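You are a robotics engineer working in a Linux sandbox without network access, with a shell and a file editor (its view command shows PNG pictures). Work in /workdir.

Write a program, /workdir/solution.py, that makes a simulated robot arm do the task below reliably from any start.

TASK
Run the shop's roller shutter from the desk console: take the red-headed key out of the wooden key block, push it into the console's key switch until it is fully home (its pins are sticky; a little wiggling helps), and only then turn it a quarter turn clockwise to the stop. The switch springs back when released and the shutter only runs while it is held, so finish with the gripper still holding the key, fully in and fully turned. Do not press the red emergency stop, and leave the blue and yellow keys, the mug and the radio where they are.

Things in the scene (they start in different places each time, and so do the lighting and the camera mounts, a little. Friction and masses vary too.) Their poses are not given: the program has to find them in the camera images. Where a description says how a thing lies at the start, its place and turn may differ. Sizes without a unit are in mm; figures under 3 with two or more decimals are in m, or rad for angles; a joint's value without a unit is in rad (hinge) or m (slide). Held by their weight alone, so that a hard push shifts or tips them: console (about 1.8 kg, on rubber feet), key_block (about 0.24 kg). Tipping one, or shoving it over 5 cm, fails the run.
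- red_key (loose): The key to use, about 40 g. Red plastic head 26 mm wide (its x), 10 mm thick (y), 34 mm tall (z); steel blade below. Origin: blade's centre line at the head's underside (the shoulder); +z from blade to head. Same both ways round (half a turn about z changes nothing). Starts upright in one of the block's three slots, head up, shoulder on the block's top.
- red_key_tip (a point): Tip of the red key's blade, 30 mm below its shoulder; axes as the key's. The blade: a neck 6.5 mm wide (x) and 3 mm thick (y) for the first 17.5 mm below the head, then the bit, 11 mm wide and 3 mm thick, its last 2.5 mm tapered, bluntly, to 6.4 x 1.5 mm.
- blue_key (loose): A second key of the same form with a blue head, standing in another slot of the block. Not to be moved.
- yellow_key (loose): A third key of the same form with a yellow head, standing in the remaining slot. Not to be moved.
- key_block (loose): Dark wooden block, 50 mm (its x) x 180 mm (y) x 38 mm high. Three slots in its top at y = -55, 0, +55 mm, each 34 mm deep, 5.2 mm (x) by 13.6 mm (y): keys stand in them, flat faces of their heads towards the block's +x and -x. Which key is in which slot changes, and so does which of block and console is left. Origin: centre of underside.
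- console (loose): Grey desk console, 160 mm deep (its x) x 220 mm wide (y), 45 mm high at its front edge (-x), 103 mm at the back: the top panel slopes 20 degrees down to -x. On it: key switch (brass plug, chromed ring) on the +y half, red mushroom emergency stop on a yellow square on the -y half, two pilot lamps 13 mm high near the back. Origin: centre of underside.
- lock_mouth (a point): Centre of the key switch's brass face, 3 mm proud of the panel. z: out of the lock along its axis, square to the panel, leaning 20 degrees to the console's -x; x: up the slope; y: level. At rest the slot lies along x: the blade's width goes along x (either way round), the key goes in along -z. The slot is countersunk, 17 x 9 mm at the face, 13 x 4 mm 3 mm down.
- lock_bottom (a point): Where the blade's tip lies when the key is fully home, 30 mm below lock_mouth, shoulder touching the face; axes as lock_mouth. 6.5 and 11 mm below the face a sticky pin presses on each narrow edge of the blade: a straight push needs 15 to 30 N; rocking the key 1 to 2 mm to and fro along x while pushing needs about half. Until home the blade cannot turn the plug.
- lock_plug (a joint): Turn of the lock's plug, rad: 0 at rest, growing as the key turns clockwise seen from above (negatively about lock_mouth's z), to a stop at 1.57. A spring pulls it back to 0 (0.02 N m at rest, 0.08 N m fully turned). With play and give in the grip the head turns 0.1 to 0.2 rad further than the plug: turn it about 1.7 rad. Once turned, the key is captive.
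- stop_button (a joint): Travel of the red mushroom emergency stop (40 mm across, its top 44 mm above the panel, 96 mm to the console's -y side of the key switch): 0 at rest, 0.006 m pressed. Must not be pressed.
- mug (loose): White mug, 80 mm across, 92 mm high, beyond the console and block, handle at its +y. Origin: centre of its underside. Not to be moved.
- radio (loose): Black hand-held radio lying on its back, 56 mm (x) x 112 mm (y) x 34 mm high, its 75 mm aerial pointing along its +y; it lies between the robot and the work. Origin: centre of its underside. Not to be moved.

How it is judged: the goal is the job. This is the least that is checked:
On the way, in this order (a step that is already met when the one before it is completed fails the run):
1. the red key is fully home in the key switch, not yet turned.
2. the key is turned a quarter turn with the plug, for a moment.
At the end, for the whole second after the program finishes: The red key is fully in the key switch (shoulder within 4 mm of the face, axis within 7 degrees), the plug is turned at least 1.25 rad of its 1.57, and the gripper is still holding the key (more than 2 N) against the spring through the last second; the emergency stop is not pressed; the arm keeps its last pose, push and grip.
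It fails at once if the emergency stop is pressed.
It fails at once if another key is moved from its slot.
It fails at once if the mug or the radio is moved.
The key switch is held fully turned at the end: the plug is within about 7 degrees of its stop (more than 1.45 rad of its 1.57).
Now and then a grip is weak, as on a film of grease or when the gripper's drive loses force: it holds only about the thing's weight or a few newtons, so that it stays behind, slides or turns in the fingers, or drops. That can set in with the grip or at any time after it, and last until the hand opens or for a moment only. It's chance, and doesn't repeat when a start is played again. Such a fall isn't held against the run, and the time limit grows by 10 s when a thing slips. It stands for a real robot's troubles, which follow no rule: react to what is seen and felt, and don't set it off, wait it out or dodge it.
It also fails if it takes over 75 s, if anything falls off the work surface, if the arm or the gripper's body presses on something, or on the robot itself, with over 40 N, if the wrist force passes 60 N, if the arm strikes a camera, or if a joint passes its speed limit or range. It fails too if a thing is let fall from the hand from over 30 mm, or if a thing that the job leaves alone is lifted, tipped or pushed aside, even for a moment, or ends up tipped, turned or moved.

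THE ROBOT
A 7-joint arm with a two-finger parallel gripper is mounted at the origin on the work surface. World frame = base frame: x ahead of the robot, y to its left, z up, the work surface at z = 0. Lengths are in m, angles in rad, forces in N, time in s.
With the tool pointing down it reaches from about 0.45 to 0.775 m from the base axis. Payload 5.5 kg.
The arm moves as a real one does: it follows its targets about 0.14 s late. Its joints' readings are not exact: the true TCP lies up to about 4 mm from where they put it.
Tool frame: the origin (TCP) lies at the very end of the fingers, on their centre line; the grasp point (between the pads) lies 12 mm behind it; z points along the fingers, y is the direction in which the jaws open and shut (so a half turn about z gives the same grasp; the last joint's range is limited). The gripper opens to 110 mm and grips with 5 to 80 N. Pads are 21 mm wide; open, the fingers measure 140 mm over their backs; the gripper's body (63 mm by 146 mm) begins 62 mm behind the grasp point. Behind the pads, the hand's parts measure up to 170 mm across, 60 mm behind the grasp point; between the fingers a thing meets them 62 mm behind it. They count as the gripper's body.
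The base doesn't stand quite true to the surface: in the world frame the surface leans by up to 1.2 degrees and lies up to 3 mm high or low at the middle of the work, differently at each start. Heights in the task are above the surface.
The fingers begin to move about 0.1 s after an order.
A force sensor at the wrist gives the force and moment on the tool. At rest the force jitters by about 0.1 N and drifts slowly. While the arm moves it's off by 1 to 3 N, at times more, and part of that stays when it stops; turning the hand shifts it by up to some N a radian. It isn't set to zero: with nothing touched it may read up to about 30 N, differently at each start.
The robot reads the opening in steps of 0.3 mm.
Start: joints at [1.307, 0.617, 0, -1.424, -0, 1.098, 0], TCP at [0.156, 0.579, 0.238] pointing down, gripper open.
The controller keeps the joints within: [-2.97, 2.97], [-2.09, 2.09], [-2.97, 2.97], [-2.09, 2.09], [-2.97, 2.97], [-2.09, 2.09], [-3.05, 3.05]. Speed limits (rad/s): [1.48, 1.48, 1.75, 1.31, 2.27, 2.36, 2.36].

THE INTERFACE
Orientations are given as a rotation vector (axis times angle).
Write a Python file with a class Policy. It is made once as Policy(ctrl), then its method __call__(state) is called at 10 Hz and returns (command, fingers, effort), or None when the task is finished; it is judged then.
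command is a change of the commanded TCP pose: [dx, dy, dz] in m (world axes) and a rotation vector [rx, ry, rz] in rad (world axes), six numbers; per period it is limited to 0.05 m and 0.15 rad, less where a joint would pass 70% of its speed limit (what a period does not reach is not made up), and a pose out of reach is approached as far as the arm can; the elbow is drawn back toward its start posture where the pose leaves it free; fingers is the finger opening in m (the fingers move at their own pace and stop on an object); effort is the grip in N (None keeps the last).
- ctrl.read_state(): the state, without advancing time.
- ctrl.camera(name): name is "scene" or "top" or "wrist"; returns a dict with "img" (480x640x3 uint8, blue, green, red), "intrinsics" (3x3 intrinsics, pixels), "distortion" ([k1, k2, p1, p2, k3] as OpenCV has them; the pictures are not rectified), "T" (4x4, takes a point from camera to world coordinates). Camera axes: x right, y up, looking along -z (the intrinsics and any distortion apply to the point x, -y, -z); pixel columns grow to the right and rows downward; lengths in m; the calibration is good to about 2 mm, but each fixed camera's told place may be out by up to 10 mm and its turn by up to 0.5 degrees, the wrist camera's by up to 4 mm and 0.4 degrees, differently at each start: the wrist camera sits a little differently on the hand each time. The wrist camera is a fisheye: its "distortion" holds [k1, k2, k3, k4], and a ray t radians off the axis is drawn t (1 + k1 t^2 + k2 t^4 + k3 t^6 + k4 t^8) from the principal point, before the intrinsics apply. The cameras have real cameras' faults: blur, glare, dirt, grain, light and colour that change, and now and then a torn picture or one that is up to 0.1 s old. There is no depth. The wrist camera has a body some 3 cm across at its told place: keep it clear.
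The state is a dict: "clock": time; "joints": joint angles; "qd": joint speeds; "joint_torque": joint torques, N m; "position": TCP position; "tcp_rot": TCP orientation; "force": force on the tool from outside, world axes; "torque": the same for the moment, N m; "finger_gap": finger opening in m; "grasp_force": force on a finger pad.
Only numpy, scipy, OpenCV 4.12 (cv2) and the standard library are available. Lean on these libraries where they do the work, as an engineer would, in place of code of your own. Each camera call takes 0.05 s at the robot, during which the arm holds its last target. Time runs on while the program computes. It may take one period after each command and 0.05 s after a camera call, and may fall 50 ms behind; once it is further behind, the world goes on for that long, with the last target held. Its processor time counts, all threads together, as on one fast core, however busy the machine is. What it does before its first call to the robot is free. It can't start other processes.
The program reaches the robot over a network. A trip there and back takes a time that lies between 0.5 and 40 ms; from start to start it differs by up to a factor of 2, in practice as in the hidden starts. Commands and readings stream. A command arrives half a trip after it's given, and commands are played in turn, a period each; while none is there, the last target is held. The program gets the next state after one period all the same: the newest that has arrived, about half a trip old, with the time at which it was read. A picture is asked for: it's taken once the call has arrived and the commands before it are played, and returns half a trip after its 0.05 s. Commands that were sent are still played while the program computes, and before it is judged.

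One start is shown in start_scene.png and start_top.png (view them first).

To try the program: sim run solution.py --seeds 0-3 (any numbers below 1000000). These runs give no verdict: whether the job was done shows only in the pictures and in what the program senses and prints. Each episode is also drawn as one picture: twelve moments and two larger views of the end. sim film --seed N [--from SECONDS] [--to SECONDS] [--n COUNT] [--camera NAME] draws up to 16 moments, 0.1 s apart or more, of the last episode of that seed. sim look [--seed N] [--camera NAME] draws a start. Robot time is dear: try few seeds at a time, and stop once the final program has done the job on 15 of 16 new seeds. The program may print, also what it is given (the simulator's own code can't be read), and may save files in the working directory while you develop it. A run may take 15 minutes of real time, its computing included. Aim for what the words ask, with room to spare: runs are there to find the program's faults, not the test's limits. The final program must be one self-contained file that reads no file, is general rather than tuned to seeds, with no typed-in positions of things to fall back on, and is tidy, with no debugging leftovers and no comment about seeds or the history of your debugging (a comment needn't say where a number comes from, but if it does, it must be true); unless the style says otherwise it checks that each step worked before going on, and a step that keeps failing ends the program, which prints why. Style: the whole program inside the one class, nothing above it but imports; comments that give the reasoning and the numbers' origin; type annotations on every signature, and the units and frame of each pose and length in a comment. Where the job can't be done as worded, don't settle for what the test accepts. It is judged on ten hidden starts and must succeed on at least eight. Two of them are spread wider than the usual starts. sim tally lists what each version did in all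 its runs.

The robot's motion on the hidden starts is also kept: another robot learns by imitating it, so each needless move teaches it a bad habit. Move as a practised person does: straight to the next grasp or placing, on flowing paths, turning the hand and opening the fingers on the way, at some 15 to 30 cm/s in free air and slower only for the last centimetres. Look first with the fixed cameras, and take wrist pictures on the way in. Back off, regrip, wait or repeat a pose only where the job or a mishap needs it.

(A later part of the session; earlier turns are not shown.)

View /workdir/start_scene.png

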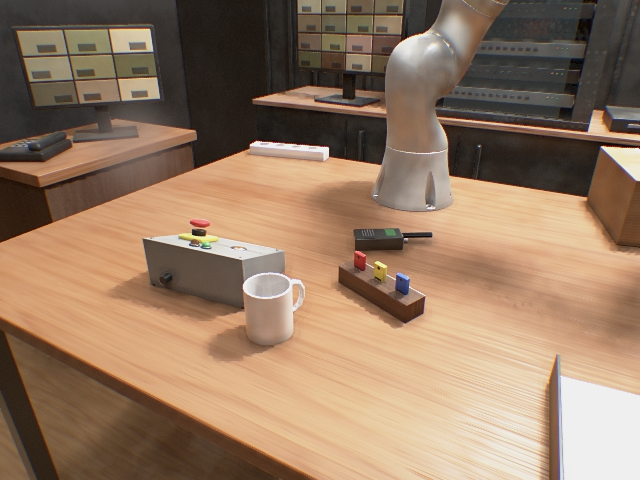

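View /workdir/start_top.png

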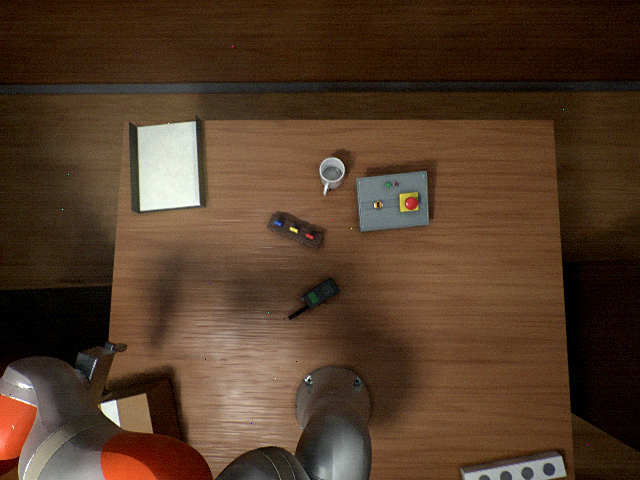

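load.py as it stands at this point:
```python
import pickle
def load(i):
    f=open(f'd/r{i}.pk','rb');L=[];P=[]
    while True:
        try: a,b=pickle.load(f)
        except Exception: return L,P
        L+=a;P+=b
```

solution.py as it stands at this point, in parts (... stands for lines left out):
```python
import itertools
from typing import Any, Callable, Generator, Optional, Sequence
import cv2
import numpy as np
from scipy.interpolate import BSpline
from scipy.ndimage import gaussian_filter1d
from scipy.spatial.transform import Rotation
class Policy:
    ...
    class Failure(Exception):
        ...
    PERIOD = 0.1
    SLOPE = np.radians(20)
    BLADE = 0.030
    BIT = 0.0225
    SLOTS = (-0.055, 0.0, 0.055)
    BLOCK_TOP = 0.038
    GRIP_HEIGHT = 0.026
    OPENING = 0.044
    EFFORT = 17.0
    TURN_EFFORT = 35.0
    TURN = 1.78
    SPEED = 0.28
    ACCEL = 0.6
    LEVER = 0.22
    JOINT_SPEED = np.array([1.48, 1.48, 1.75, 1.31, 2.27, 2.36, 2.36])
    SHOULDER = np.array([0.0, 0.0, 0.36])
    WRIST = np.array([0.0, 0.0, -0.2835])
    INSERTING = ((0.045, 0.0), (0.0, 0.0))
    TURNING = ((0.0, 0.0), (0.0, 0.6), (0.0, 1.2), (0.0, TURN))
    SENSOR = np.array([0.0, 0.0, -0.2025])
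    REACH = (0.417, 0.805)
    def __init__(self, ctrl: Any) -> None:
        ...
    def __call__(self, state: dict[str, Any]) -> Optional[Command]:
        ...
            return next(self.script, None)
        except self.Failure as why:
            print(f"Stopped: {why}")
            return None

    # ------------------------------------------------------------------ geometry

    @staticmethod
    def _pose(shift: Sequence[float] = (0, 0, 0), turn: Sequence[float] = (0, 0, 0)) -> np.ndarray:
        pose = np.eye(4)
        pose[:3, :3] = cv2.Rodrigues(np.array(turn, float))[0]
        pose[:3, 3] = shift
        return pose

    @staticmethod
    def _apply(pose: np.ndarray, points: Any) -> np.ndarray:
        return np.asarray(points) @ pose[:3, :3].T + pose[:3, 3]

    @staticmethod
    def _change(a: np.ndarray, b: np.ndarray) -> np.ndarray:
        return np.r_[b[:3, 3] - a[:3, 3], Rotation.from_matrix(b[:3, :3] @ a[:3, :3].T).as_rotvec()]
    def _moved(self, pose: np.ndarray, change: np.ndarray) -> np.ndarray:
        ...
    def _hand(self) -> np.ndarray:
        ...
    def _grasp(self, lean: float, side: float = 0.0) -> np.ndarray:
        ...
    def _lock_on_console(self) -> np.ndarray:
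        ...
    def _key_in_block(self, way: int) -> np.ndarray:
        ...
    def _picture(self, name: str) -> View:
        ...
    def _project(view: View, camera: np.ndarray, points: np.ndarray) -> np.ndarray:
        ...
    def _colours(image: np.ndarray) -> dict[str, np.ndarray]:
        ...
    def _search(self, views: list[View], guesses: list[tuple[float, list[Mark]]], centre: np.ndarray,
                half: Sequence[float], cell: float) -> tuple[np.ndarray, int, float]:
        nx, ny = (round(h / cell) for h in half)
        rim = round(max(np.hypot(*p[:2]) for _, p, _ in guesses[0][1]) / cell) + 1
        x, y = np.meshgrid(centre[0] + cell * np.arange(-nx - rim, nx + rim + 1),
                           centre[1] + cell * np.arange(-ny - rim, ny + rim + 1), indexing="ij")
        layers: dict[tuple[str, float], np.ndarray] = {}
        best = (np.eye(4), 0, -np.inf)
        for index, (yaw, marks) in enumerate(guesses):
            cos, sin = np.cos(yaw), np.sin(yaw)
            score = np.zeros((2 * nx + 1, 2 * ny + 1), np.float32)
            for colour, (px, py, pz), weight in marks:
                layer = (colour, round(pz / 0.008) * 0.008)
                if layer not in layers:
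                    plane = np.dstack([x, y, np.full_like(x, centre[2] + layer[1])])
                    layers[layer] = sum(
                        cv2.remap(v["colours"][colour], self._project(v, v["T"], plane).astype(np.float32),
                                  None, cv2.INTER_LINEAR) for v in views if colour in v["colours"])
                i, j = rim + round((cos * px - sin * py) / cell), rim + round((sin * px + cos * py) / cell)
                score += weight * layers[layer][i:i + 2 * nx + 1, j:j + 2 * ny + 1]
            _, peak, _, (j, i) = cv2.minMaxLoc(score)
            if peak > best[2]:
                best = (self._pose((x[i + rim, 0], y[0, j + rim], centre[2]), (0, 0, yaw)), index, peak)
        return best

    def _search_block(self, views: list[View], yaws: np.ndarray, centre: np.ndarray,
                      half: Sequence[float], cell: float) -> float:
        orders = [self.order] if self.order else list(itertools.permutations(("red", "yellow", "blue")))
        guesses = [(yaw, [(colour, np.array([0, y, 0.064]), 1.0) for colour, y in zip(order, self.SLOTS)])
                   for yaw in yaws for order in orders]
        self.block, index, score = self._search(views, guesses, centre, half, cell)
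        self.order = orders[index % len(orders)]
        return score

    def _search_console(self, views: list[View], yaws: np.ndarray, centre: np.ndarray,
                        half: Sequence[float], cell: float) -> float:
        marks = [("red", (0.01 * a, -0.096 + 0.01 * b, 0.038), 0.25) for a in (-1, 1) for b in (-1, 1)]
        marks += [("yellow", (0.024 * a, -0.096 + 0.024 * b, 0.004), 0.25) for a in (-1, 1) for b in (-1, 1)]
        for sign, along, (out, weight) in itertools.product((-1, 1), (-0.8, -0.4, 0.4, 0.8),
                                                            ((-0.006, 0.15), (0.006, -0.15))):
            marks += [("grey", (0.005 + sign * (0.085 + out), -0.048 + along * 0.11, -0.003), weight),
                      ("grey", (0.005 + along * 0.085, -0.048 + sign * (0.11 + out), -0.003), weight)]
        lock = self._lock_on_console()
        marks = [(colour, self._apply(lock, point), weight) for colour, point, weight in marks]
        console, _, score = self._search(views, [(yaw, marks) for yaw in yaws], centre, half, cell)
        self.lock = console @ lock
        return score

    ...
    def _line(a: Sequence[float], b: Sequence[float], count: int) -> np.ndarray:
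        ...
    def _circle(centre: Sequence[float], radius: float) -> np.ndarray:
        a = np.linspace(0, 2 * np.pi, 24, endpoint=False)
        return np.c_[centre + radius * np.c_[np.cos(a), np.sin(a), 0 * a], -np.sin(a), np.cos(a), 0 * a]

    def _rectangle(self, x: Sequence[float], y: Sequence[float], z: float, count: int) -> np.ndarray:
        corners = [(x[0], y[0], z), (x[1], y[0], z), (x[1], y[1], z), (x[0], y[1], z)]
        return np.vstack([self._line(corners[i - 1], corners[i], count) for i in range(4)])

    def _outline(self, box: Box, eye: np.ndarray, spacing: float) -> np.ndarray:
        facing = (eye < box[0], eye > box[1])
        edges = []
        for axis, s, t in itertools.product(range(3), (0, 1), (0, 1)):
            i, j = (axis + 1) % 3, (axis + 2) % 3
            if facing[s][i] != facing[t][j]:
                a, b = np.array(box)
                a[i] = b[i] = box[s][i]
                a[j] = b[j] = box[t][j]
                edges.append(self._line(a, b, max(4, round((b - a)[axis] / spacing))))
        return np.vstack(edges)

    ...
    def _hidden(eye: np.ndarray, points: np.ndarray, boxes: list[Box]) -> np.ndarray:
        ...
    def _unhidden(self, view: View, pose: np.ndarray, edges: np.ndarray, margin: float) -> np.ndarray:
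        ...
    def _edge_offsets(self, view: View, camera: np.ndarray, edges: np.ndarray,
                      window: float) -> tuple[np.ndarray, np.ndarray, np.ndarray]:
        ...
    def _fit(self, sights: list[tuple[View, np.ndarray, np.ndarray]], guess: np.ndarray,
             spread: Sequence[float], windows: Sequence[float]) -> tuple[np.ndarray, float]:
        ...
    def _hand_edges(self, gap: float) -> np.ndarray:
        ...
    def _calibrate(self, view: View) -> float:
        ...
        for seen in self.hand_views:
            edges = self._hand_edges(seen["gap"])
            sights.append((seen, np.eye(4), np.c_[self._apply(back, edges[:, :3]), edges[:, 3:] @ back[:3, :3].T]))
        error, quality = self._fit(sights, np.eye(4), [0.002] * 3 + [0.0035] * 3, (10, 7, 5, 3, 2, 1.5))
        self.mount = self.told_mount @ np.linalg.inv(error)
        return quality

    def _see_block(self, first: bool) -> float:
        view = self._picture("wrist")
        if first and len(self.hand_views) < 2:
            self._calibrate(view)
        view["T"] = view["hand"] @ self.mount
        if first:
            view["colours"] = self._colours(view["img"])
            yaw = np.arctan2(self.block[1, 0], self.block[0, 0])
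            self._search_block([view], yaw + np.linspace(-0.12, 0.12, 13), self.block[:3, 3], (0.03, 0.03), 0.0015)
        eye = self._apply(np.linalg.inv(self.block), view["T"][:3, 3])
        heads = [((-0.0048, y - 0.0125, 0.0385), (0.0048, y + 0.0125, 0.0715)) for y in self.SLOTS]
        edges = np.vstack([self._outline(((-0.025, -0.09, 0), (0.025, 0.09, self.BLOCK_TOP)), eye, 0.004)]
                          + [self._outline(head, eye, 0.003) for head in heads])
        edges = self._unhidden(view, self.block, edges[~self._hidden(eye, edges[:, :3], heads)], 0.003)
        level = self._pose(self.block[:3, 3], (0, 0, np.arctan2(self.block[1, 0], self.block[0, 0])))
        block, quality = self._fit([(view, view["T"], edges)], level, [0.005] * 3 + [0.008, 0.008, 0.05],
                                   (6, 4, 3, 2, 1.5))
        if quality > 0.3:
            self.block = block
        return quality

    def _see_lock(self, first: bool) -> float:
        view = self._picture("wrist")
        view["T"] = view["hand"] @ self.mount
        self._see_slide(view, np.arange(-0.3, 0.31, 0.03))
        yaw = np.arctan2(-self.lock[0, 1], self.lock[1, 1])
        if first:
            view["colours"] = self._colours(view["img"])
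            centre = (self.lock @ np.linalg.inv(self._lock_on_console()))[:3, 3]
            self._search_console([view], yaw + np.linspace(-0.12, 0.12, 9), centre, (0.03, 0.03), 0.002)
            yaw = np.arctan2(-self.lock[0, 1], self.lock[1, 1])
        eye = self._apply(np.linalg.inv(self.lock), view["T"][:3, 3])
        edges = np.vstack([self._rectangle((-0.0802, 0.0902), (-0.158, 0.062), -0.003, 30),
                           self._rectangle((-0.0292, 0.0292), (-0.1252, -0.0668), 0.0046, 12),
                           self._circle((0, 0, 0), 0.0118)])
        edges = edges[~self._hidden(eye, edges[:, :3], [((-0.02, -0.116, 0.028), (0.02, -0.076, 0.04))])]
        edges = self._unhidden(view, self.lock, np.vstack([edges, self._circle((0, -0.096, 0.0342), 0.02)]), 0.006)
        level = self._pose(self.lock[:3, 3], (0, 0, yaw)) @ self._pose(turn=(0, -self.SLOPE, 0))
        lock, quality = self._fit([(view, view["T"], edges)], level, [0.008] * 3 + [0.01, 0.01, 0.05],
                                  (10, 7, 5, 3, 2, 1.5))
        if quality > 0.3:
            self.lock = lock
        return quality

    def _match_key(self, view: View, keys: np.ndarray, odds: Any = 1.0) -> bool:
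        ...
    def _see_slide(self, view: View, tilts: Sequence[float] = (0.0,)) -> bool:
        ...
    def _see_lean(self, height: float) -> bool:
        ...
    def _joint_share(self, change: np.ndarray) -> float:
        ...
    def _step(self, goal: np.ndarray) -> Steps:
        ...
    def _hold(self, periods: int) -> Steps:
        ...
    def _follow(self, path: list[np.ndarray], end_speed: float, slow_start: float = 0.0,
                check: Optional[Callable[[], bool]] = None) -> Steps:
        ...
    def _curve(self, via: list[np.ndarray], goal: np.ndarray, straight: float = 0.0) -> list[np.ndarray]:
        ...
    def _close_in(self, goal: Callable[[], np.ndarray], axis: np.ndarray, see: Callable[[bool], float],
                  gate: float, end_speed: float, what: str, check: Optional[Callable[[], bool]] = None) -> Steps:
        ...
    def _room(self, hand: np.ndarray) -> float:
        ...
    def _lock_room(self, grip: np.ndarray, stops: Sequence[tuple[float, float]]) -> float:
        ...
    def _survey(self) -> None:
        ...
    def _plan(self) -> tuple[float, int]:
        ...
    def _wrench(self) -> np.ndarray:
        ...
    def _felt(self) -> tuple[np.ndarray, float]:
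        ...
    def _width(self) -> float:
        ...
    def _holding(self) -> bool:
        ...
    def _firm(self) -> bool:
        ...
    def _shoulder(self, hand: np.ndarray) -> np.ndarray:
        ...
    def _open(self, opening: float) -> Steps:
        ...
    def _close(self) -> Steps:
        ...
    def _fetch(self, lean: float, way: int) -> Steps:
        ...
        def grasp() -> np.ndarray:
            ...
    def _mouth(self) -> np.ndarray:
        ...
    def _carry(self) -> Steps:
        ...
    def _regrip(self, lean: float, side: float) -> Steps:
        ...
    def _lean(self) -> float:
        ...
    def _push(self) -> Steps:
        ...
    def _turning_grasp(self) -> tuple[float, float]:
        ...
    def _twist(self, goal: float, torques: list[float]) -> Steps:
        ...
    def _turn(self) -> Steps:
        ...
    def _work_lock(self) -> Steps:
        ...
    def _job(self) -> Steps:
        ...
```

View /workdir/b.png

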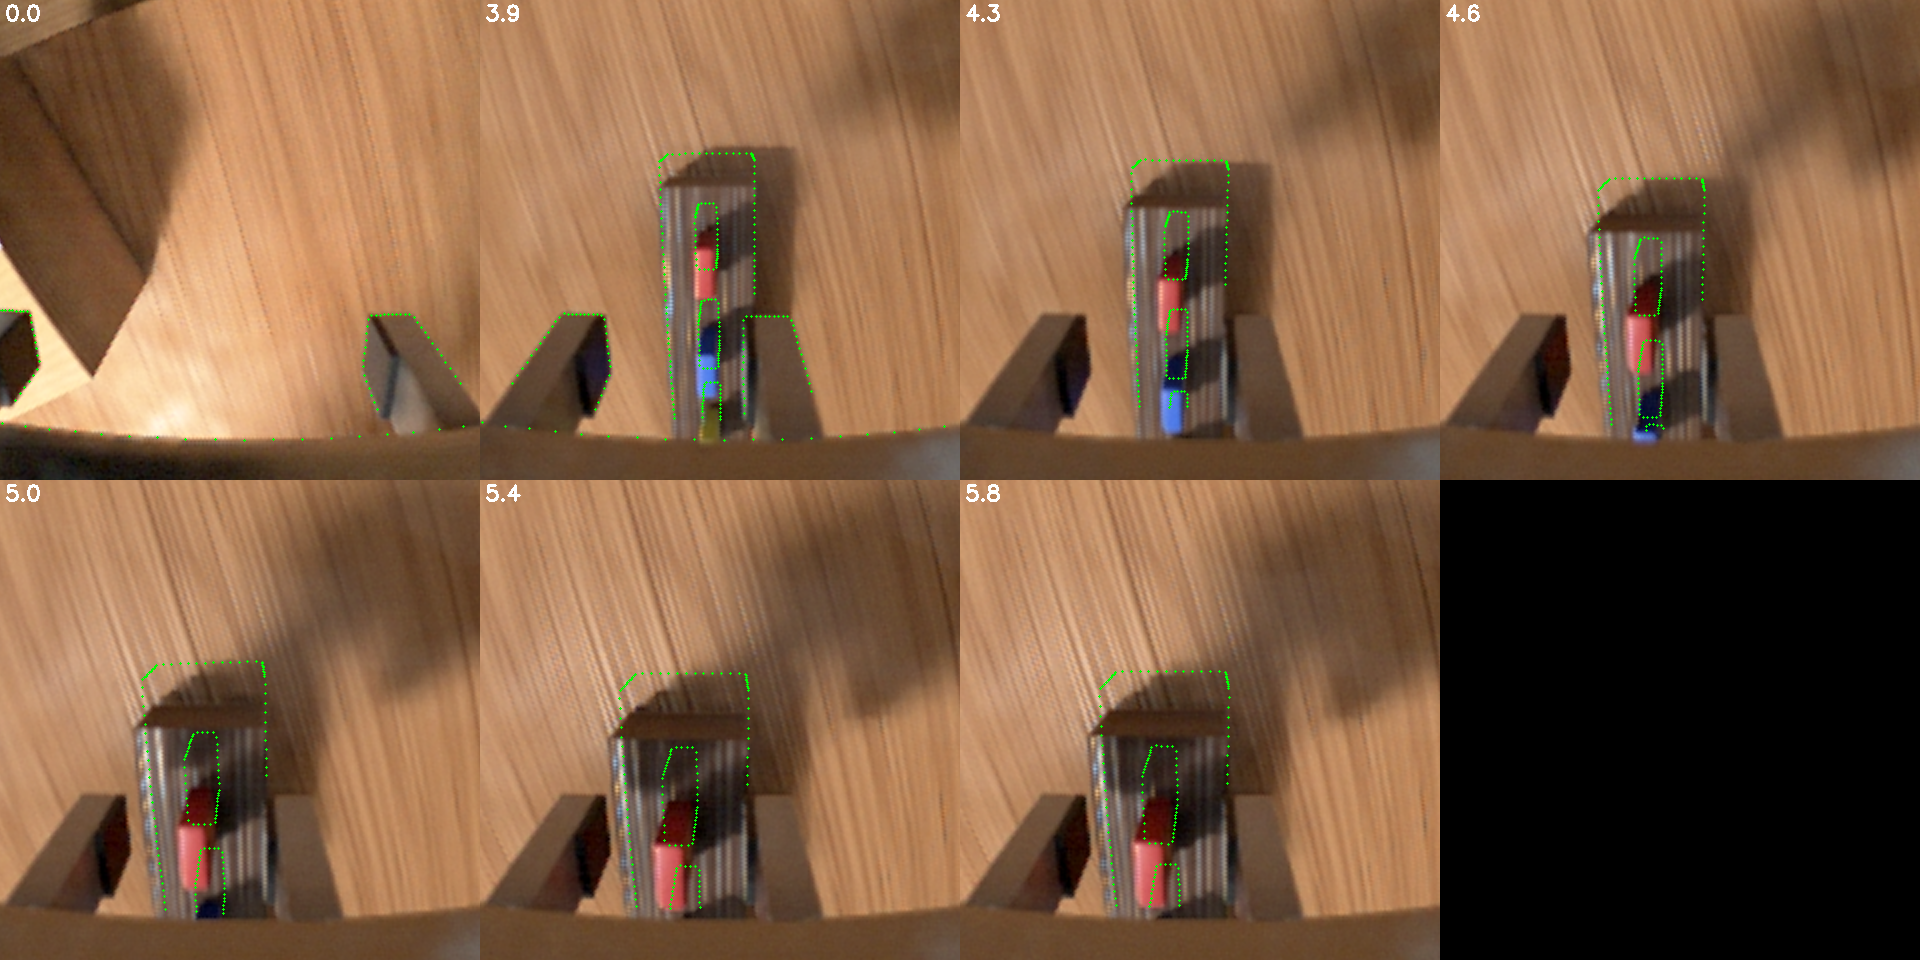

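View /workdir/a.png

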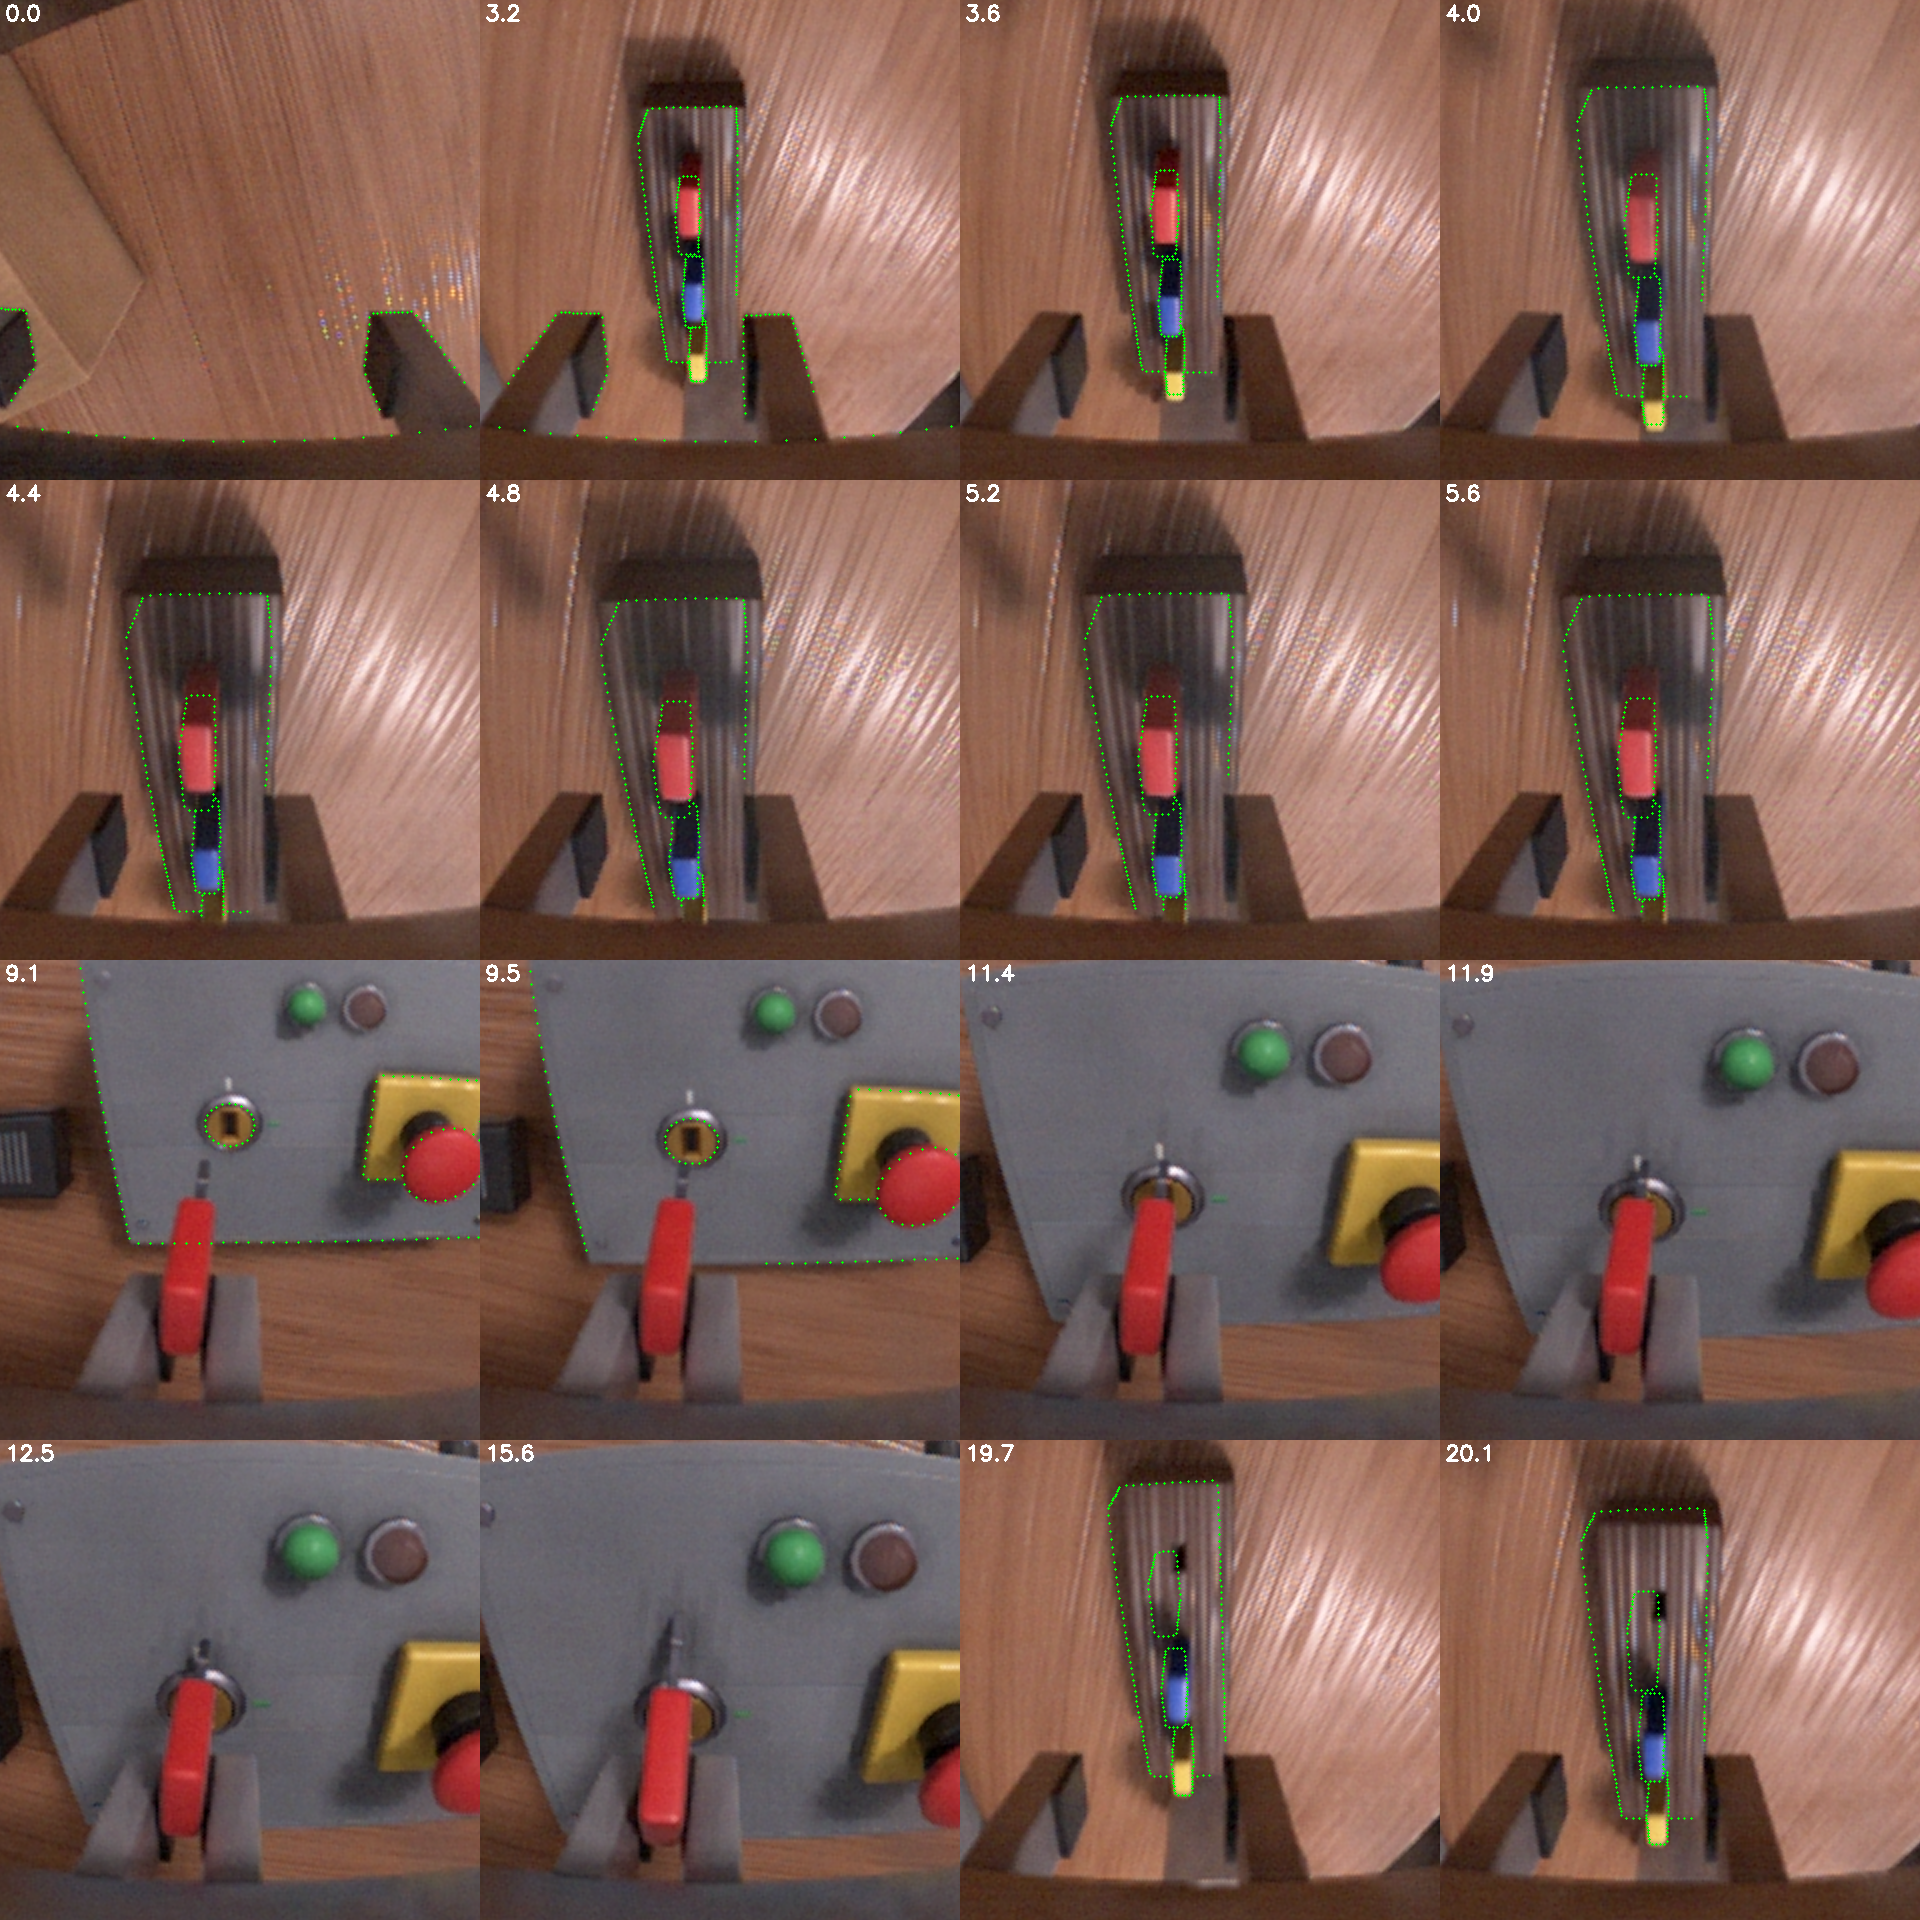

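```bash
cd /workdir; python3 - <<'E'
s=open('solution.py').read()
def sub(a,b):
    global s
    assert a in s,a
    s=s.replace(a,b)
def between(a,b,new):
    global s
    i=s.index(a);j=s.index(b,i) if b else len(s)
    s=s[:i]+new+s[j:]
between("    def _search_block(","    def _search_console",'''    def _search_block(self, views: list[View], yaws: np.ndarray, centre: np.ndarray,
                      half: Sequence[float], cell: float) -> float:
        orders = list(itertools.permutations(("red", "yellow", "blue")))
        guesses = [(yaw, [(colour, np.array([0, y, 0.064]), 1.0) for colour, y in zip(order, self.SLOTS)])
                   for yaw in yaws for order in orders]
        self.block, index, score = self._search(views, guesses, centre, half, cell)
        self.order = orders[index % len(orders)]
        return score

''')
sub("layer = (colour, round(pz / 0.008) * 0.008)","layer = (colour, round(pz / (2 * cell)) * 2 * cell)")
between("    def _outline(","    @staticmethod\n    def _hidden",'''    def _outline(self, box: Box, eye: np.ndarray, count: int) -> np.ndarray:
        ahead = np.array([box[0] - eye, eye - box[1]]) / np.linalg.norm(eye - np.mean(box, 0))
        edges = []
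        for axis, s, t in itertools.product(range(3), (0, 1), (0, 1)):
            i, j = (axis + 1) % 3, (axis + 2) % 3
            if ahead[s, i] * ahead[t, j] < 0 or min(ahead[s, i], ahead[t, j]) > 0.25:
                a, b = np.array(box)
                a[i] = b[i] = box[s][i]
                a[j] = b[j] = box[t][j]
                edges.append(self._line(a, b, count // 3 if axis == 2 else count))
        return np.vstack(edges)

''')
between("    def _see_block(","    def _see_lock",'''    def _see_block(self, first: bool) -> float:
        view = self._picture("wrist")
        if len(self.hand_views) < 2:
            self._calibrate(view)
        view["T"] = view["hand"] @ self.mount
        view["colours"] = self._colours(view["img"])
        eye = self._apply(np.linalg.inv(self.block), view["T"][:3, 3])
        marks = []
        for (colour, y), end in itertools.product(zip(self.order, self.SLOTS), (-1, 1)):
            z = 0.039 if end * (eye[1] - y) > 0.013 else 0.071
            marks += [(colour, np.array([0, y + end * 0.010, z]), 1.0), (colour, np.array([0, y + end * 0.016, z]), -1.0),
                      (colour, np.array([end * 0.002, y, 0.071]), 0.5), (colour, np.array([end * 0.010, y, 0.071]), -0.5)]
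        yaws = np.arctan2(self.block[1, 0], self.block[0, 0]) + np.linspace(-0.12, 0.12, 13)
        guess, _, _ = self._search([view], [(yaw, marks) for yaw in yaws], self.block[:3, 3] * [1, 1, not first],
                                   (0.03, 0.03), 0.0015)
        eye = self._apply(np.linalg.inv(guess), view["T"][:3, 3])
        heads = [((-0.0048, y - 0.0127, 0.0383), (0.0048, y + 0.0127, 0.0717)) for y in self.SLOTS]
        edges = np.vstack([self._outline(((-0.025, -0.09, 0), (0.025, 0.09, self.BLOCK_TOP)), eye, 24)]
                          + [self._outline(head, eye, 8) for head in heads])
        edges = self._unhidden(view, guess, edges[~self._hidden(eye, edges[:, :3], heads)], 0.003)
        block, quality = self._fit([(view, view["T"], edges)], guess, [0.005] * 3 + [0.008, 0.008, 0.05],
                                   (5, 4, 3, 2, 1.5))
        if quality > 0.3:
            self.block = block
        return quality

''')
open('solution.py','w').write(s)
E
cat > tb.py <<'E'
import glob,numpy as np,cv2,time,sys
from load import load
from solution import Policy as B
np.set_printoptions(precision=1,suppress=True,linewidth=200)
class P(B):
    def __init__(s): s.hand_views=[0,0];cv2.setNumThreads(1)
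    def _picture(s,n):
        v=dict(s.p);v["smooth"] = cv2.GaussianBlur(np.sqrt(v["img"].astype(np.float32) + 8), (0, 0), 0.8);s.v=v;return v
    def _fit(s,sights,*a):
        s.e=sights[-1][2];s.g=a[0];return super()._fit(sights,*a)
rng=np.random.default_rng(0);t=[]
for f in sorted(glob.glob('d/r*.pk'),key=lambda f:-__import__('os').path.getmtime(f))[:int(sys.argv[1])]:
    log,pics=load(f[3:-3]);W=[p for p in pics if p['name']=='wrist' and .04<p['gap']<.05][:2]
    for k,p in enumerate(W):
        s=P();s.p=p;s.mount=W[-1]['mount'];s.order=p['order'];o=[];t0=time.time()
        for i in range(8):
            s.block=W[0]['block']@s._pose(np.r_[rng.uniform(-.012,.012,2),rng.uniform(-.006,.006)]*(i>0),(0,0,rng.uniform(-.05,.05)*(i>0)))
            q=s._see_block(i==0);o.append(np.r_[s.block[:3,3]*1e3,q*100,np.degrees(np.arctan2(s.block[1,0],s.block[0,0]))])
            if i==0 and k==0:
                im=cv2.resize(p['img'],None,fx=2,fy=2,interpolation=cv2.INTER_CUBIC)
                for u,v in s._project(p,np.linalg.inv(s.block)@s.v['T'],s.e[:,:3]): cv2.circle(im,(int(2*u+1),int(2*v+1)),1,(0,255,0),-1)
                t.append(im[160:760,490:730])
        o=np.array(o);print(f[3:-3],k,o[0],'dev',np.abs(o-np.median(o,0)).max(0),'%.3f'%((time.time()-t0)/8))
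while len(t)%8:t.append(t[0]*0)
cv2.imwrite('a.png',np.vstack([np.hstack(t[i:i+8]) for i in range(0,len(t),8)]))
E
python3 tb.py 16
```

View /workdir/a.png

```text
41902 0 [681.8 123.7   3.6  68.1  15.4] dev [0.  0.2 0.3 1.  0. ] 0.134
41902 1 [681.6 123.2   3.2  61.4  15.4] dev [0.1 0.6 0.5 2.8 0. ] 0.126
44017 0 [593.1  90.7   1.7  68.6 -18.6] dev [0.  0.  0.1 0.3 0. ] 0.135
44017 1 [592.8  90.7   1.6  65.3 -18.6] dev [0.  0.  0.1 1.  0. ] 0.138
39187 0 [457.1 269.1   0.6  68.8 -27.2] dev [0.1 0.1 0.3 0.5 0. ] 0.149
39187 1 [457.1 269.    0.7  69.  -27.3] dev [0.  0.  0.1 0.7 0. ] 0.161
40116 0 [ 485.6 -228.6   -0.    62.1  -15.7] dev [0.2 0.4 1.4 0.6 0. ] 0.141
40116 1 [ 483.8 -228.9   -1.5   57.2  -16.8] dev [0.2 0.2 0.8 0.8 0. ] 0.125
41026 0 [ 462.4 -232.     2.8   67.9  -13.6] dev [0.1 0.2 0.2 1.5 0. ] 0.155
41026 1 [ 462.8 -231.8    3.5   64.5  -13.4] dev [0.  0.  0.1 0.6 0. ] 0.157
43549 0 [652.9  82.6   0.2  65.1 -10.6] dev [0.2 0.1 0.2 2.4 0. ] 0.162
43549 1 [653.   82.6   0.3  63.2 -10.6] dev [0.  0.  0.1 0.7 0. ] 0.145
37201 0 [613.2 128.3   4.8  70.4  -0.1] dev [0.  0.  0.1 0.8 0. ] 0.159
37201 1 [613.1 128.9   6.   68.7  -0. ] dev [0.  0.  0.1 0.9 0. ] 0.154
41511 0 [ 474.1 -311.6    1.    80.8  -12.7] dev [0.  0.  0.  0.4 0. ] 0.142
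41511 1 [ 474.  -311.5    2.    74.3  -12.6] dev [0.  0.  0.1 1.2 0. ] 0.130
40598 0 [563.6 122.4   4.   74.8 -32.2] dev [0.2 0.2 0.9 2.  0.1] 0.137
40598 1 [563.6 122.5   3.3  65.  -32.1] dev [0.2 0.1 0.5 1.3 0. ] 0.148
43163 0 [ 558.6 -257.4    5.9   67.9    3. ] dev [0.  0.1 0.2 2.3 0. ] 0.132
43163 1 [ 558.3 -257.3    5.9   62.5    3.3] dev [0.1 0.  0.2 1.9 0.2] 0.125
41286 0 [ 558.7 -165.4    3.1   68.3   15.8] dev [0.  0.1 0.2 0.7 0. ] 0.138
41286 1 [ 558.8 -165.2    4.8   67.1   15.7] dev [0.  0.1 0.3 1.1 0. ] 0.138
40461 0 [463.8 182.6  -2.1  70.5 -16.8] dev [0.  0.  0.1 0.4 0. ] 0.143
40461 1 [463.8 182.7  -1.4  69.6 -16.9] dev [0.  0.  0.1 0.8 0. ] 0.158
39663 0 [ 621.2 -130.7   -0.5   70.6  -16.6] dev [0.  0.  0.2 0.5 0.1] 0.164
39663 1 [ 621.5 -130.4    0.2   68.2  -16.5] dev [0.  0.  0.2 0.7 0. ] 0.179
40562 0 [ 560.6 -191.7    1.7   80.6    5. ] dev [0.  0.1 0.1 0.4 0. ] 0.168
40562 1 [ 560.8 -191.6    2.1   78.2    4.9] dev [0.  0.  0.1 0.4 0. ] 0.143
41968 0 [627.7 232.2   0.2  71.   16.5] dev [0.  0.  0.1 0.9 0. ] 0.149
41968 1 [627.3 232.    0.2  61.6  16.5] dev [0.  0.  0.1 0.6 0.1] 0.145
```

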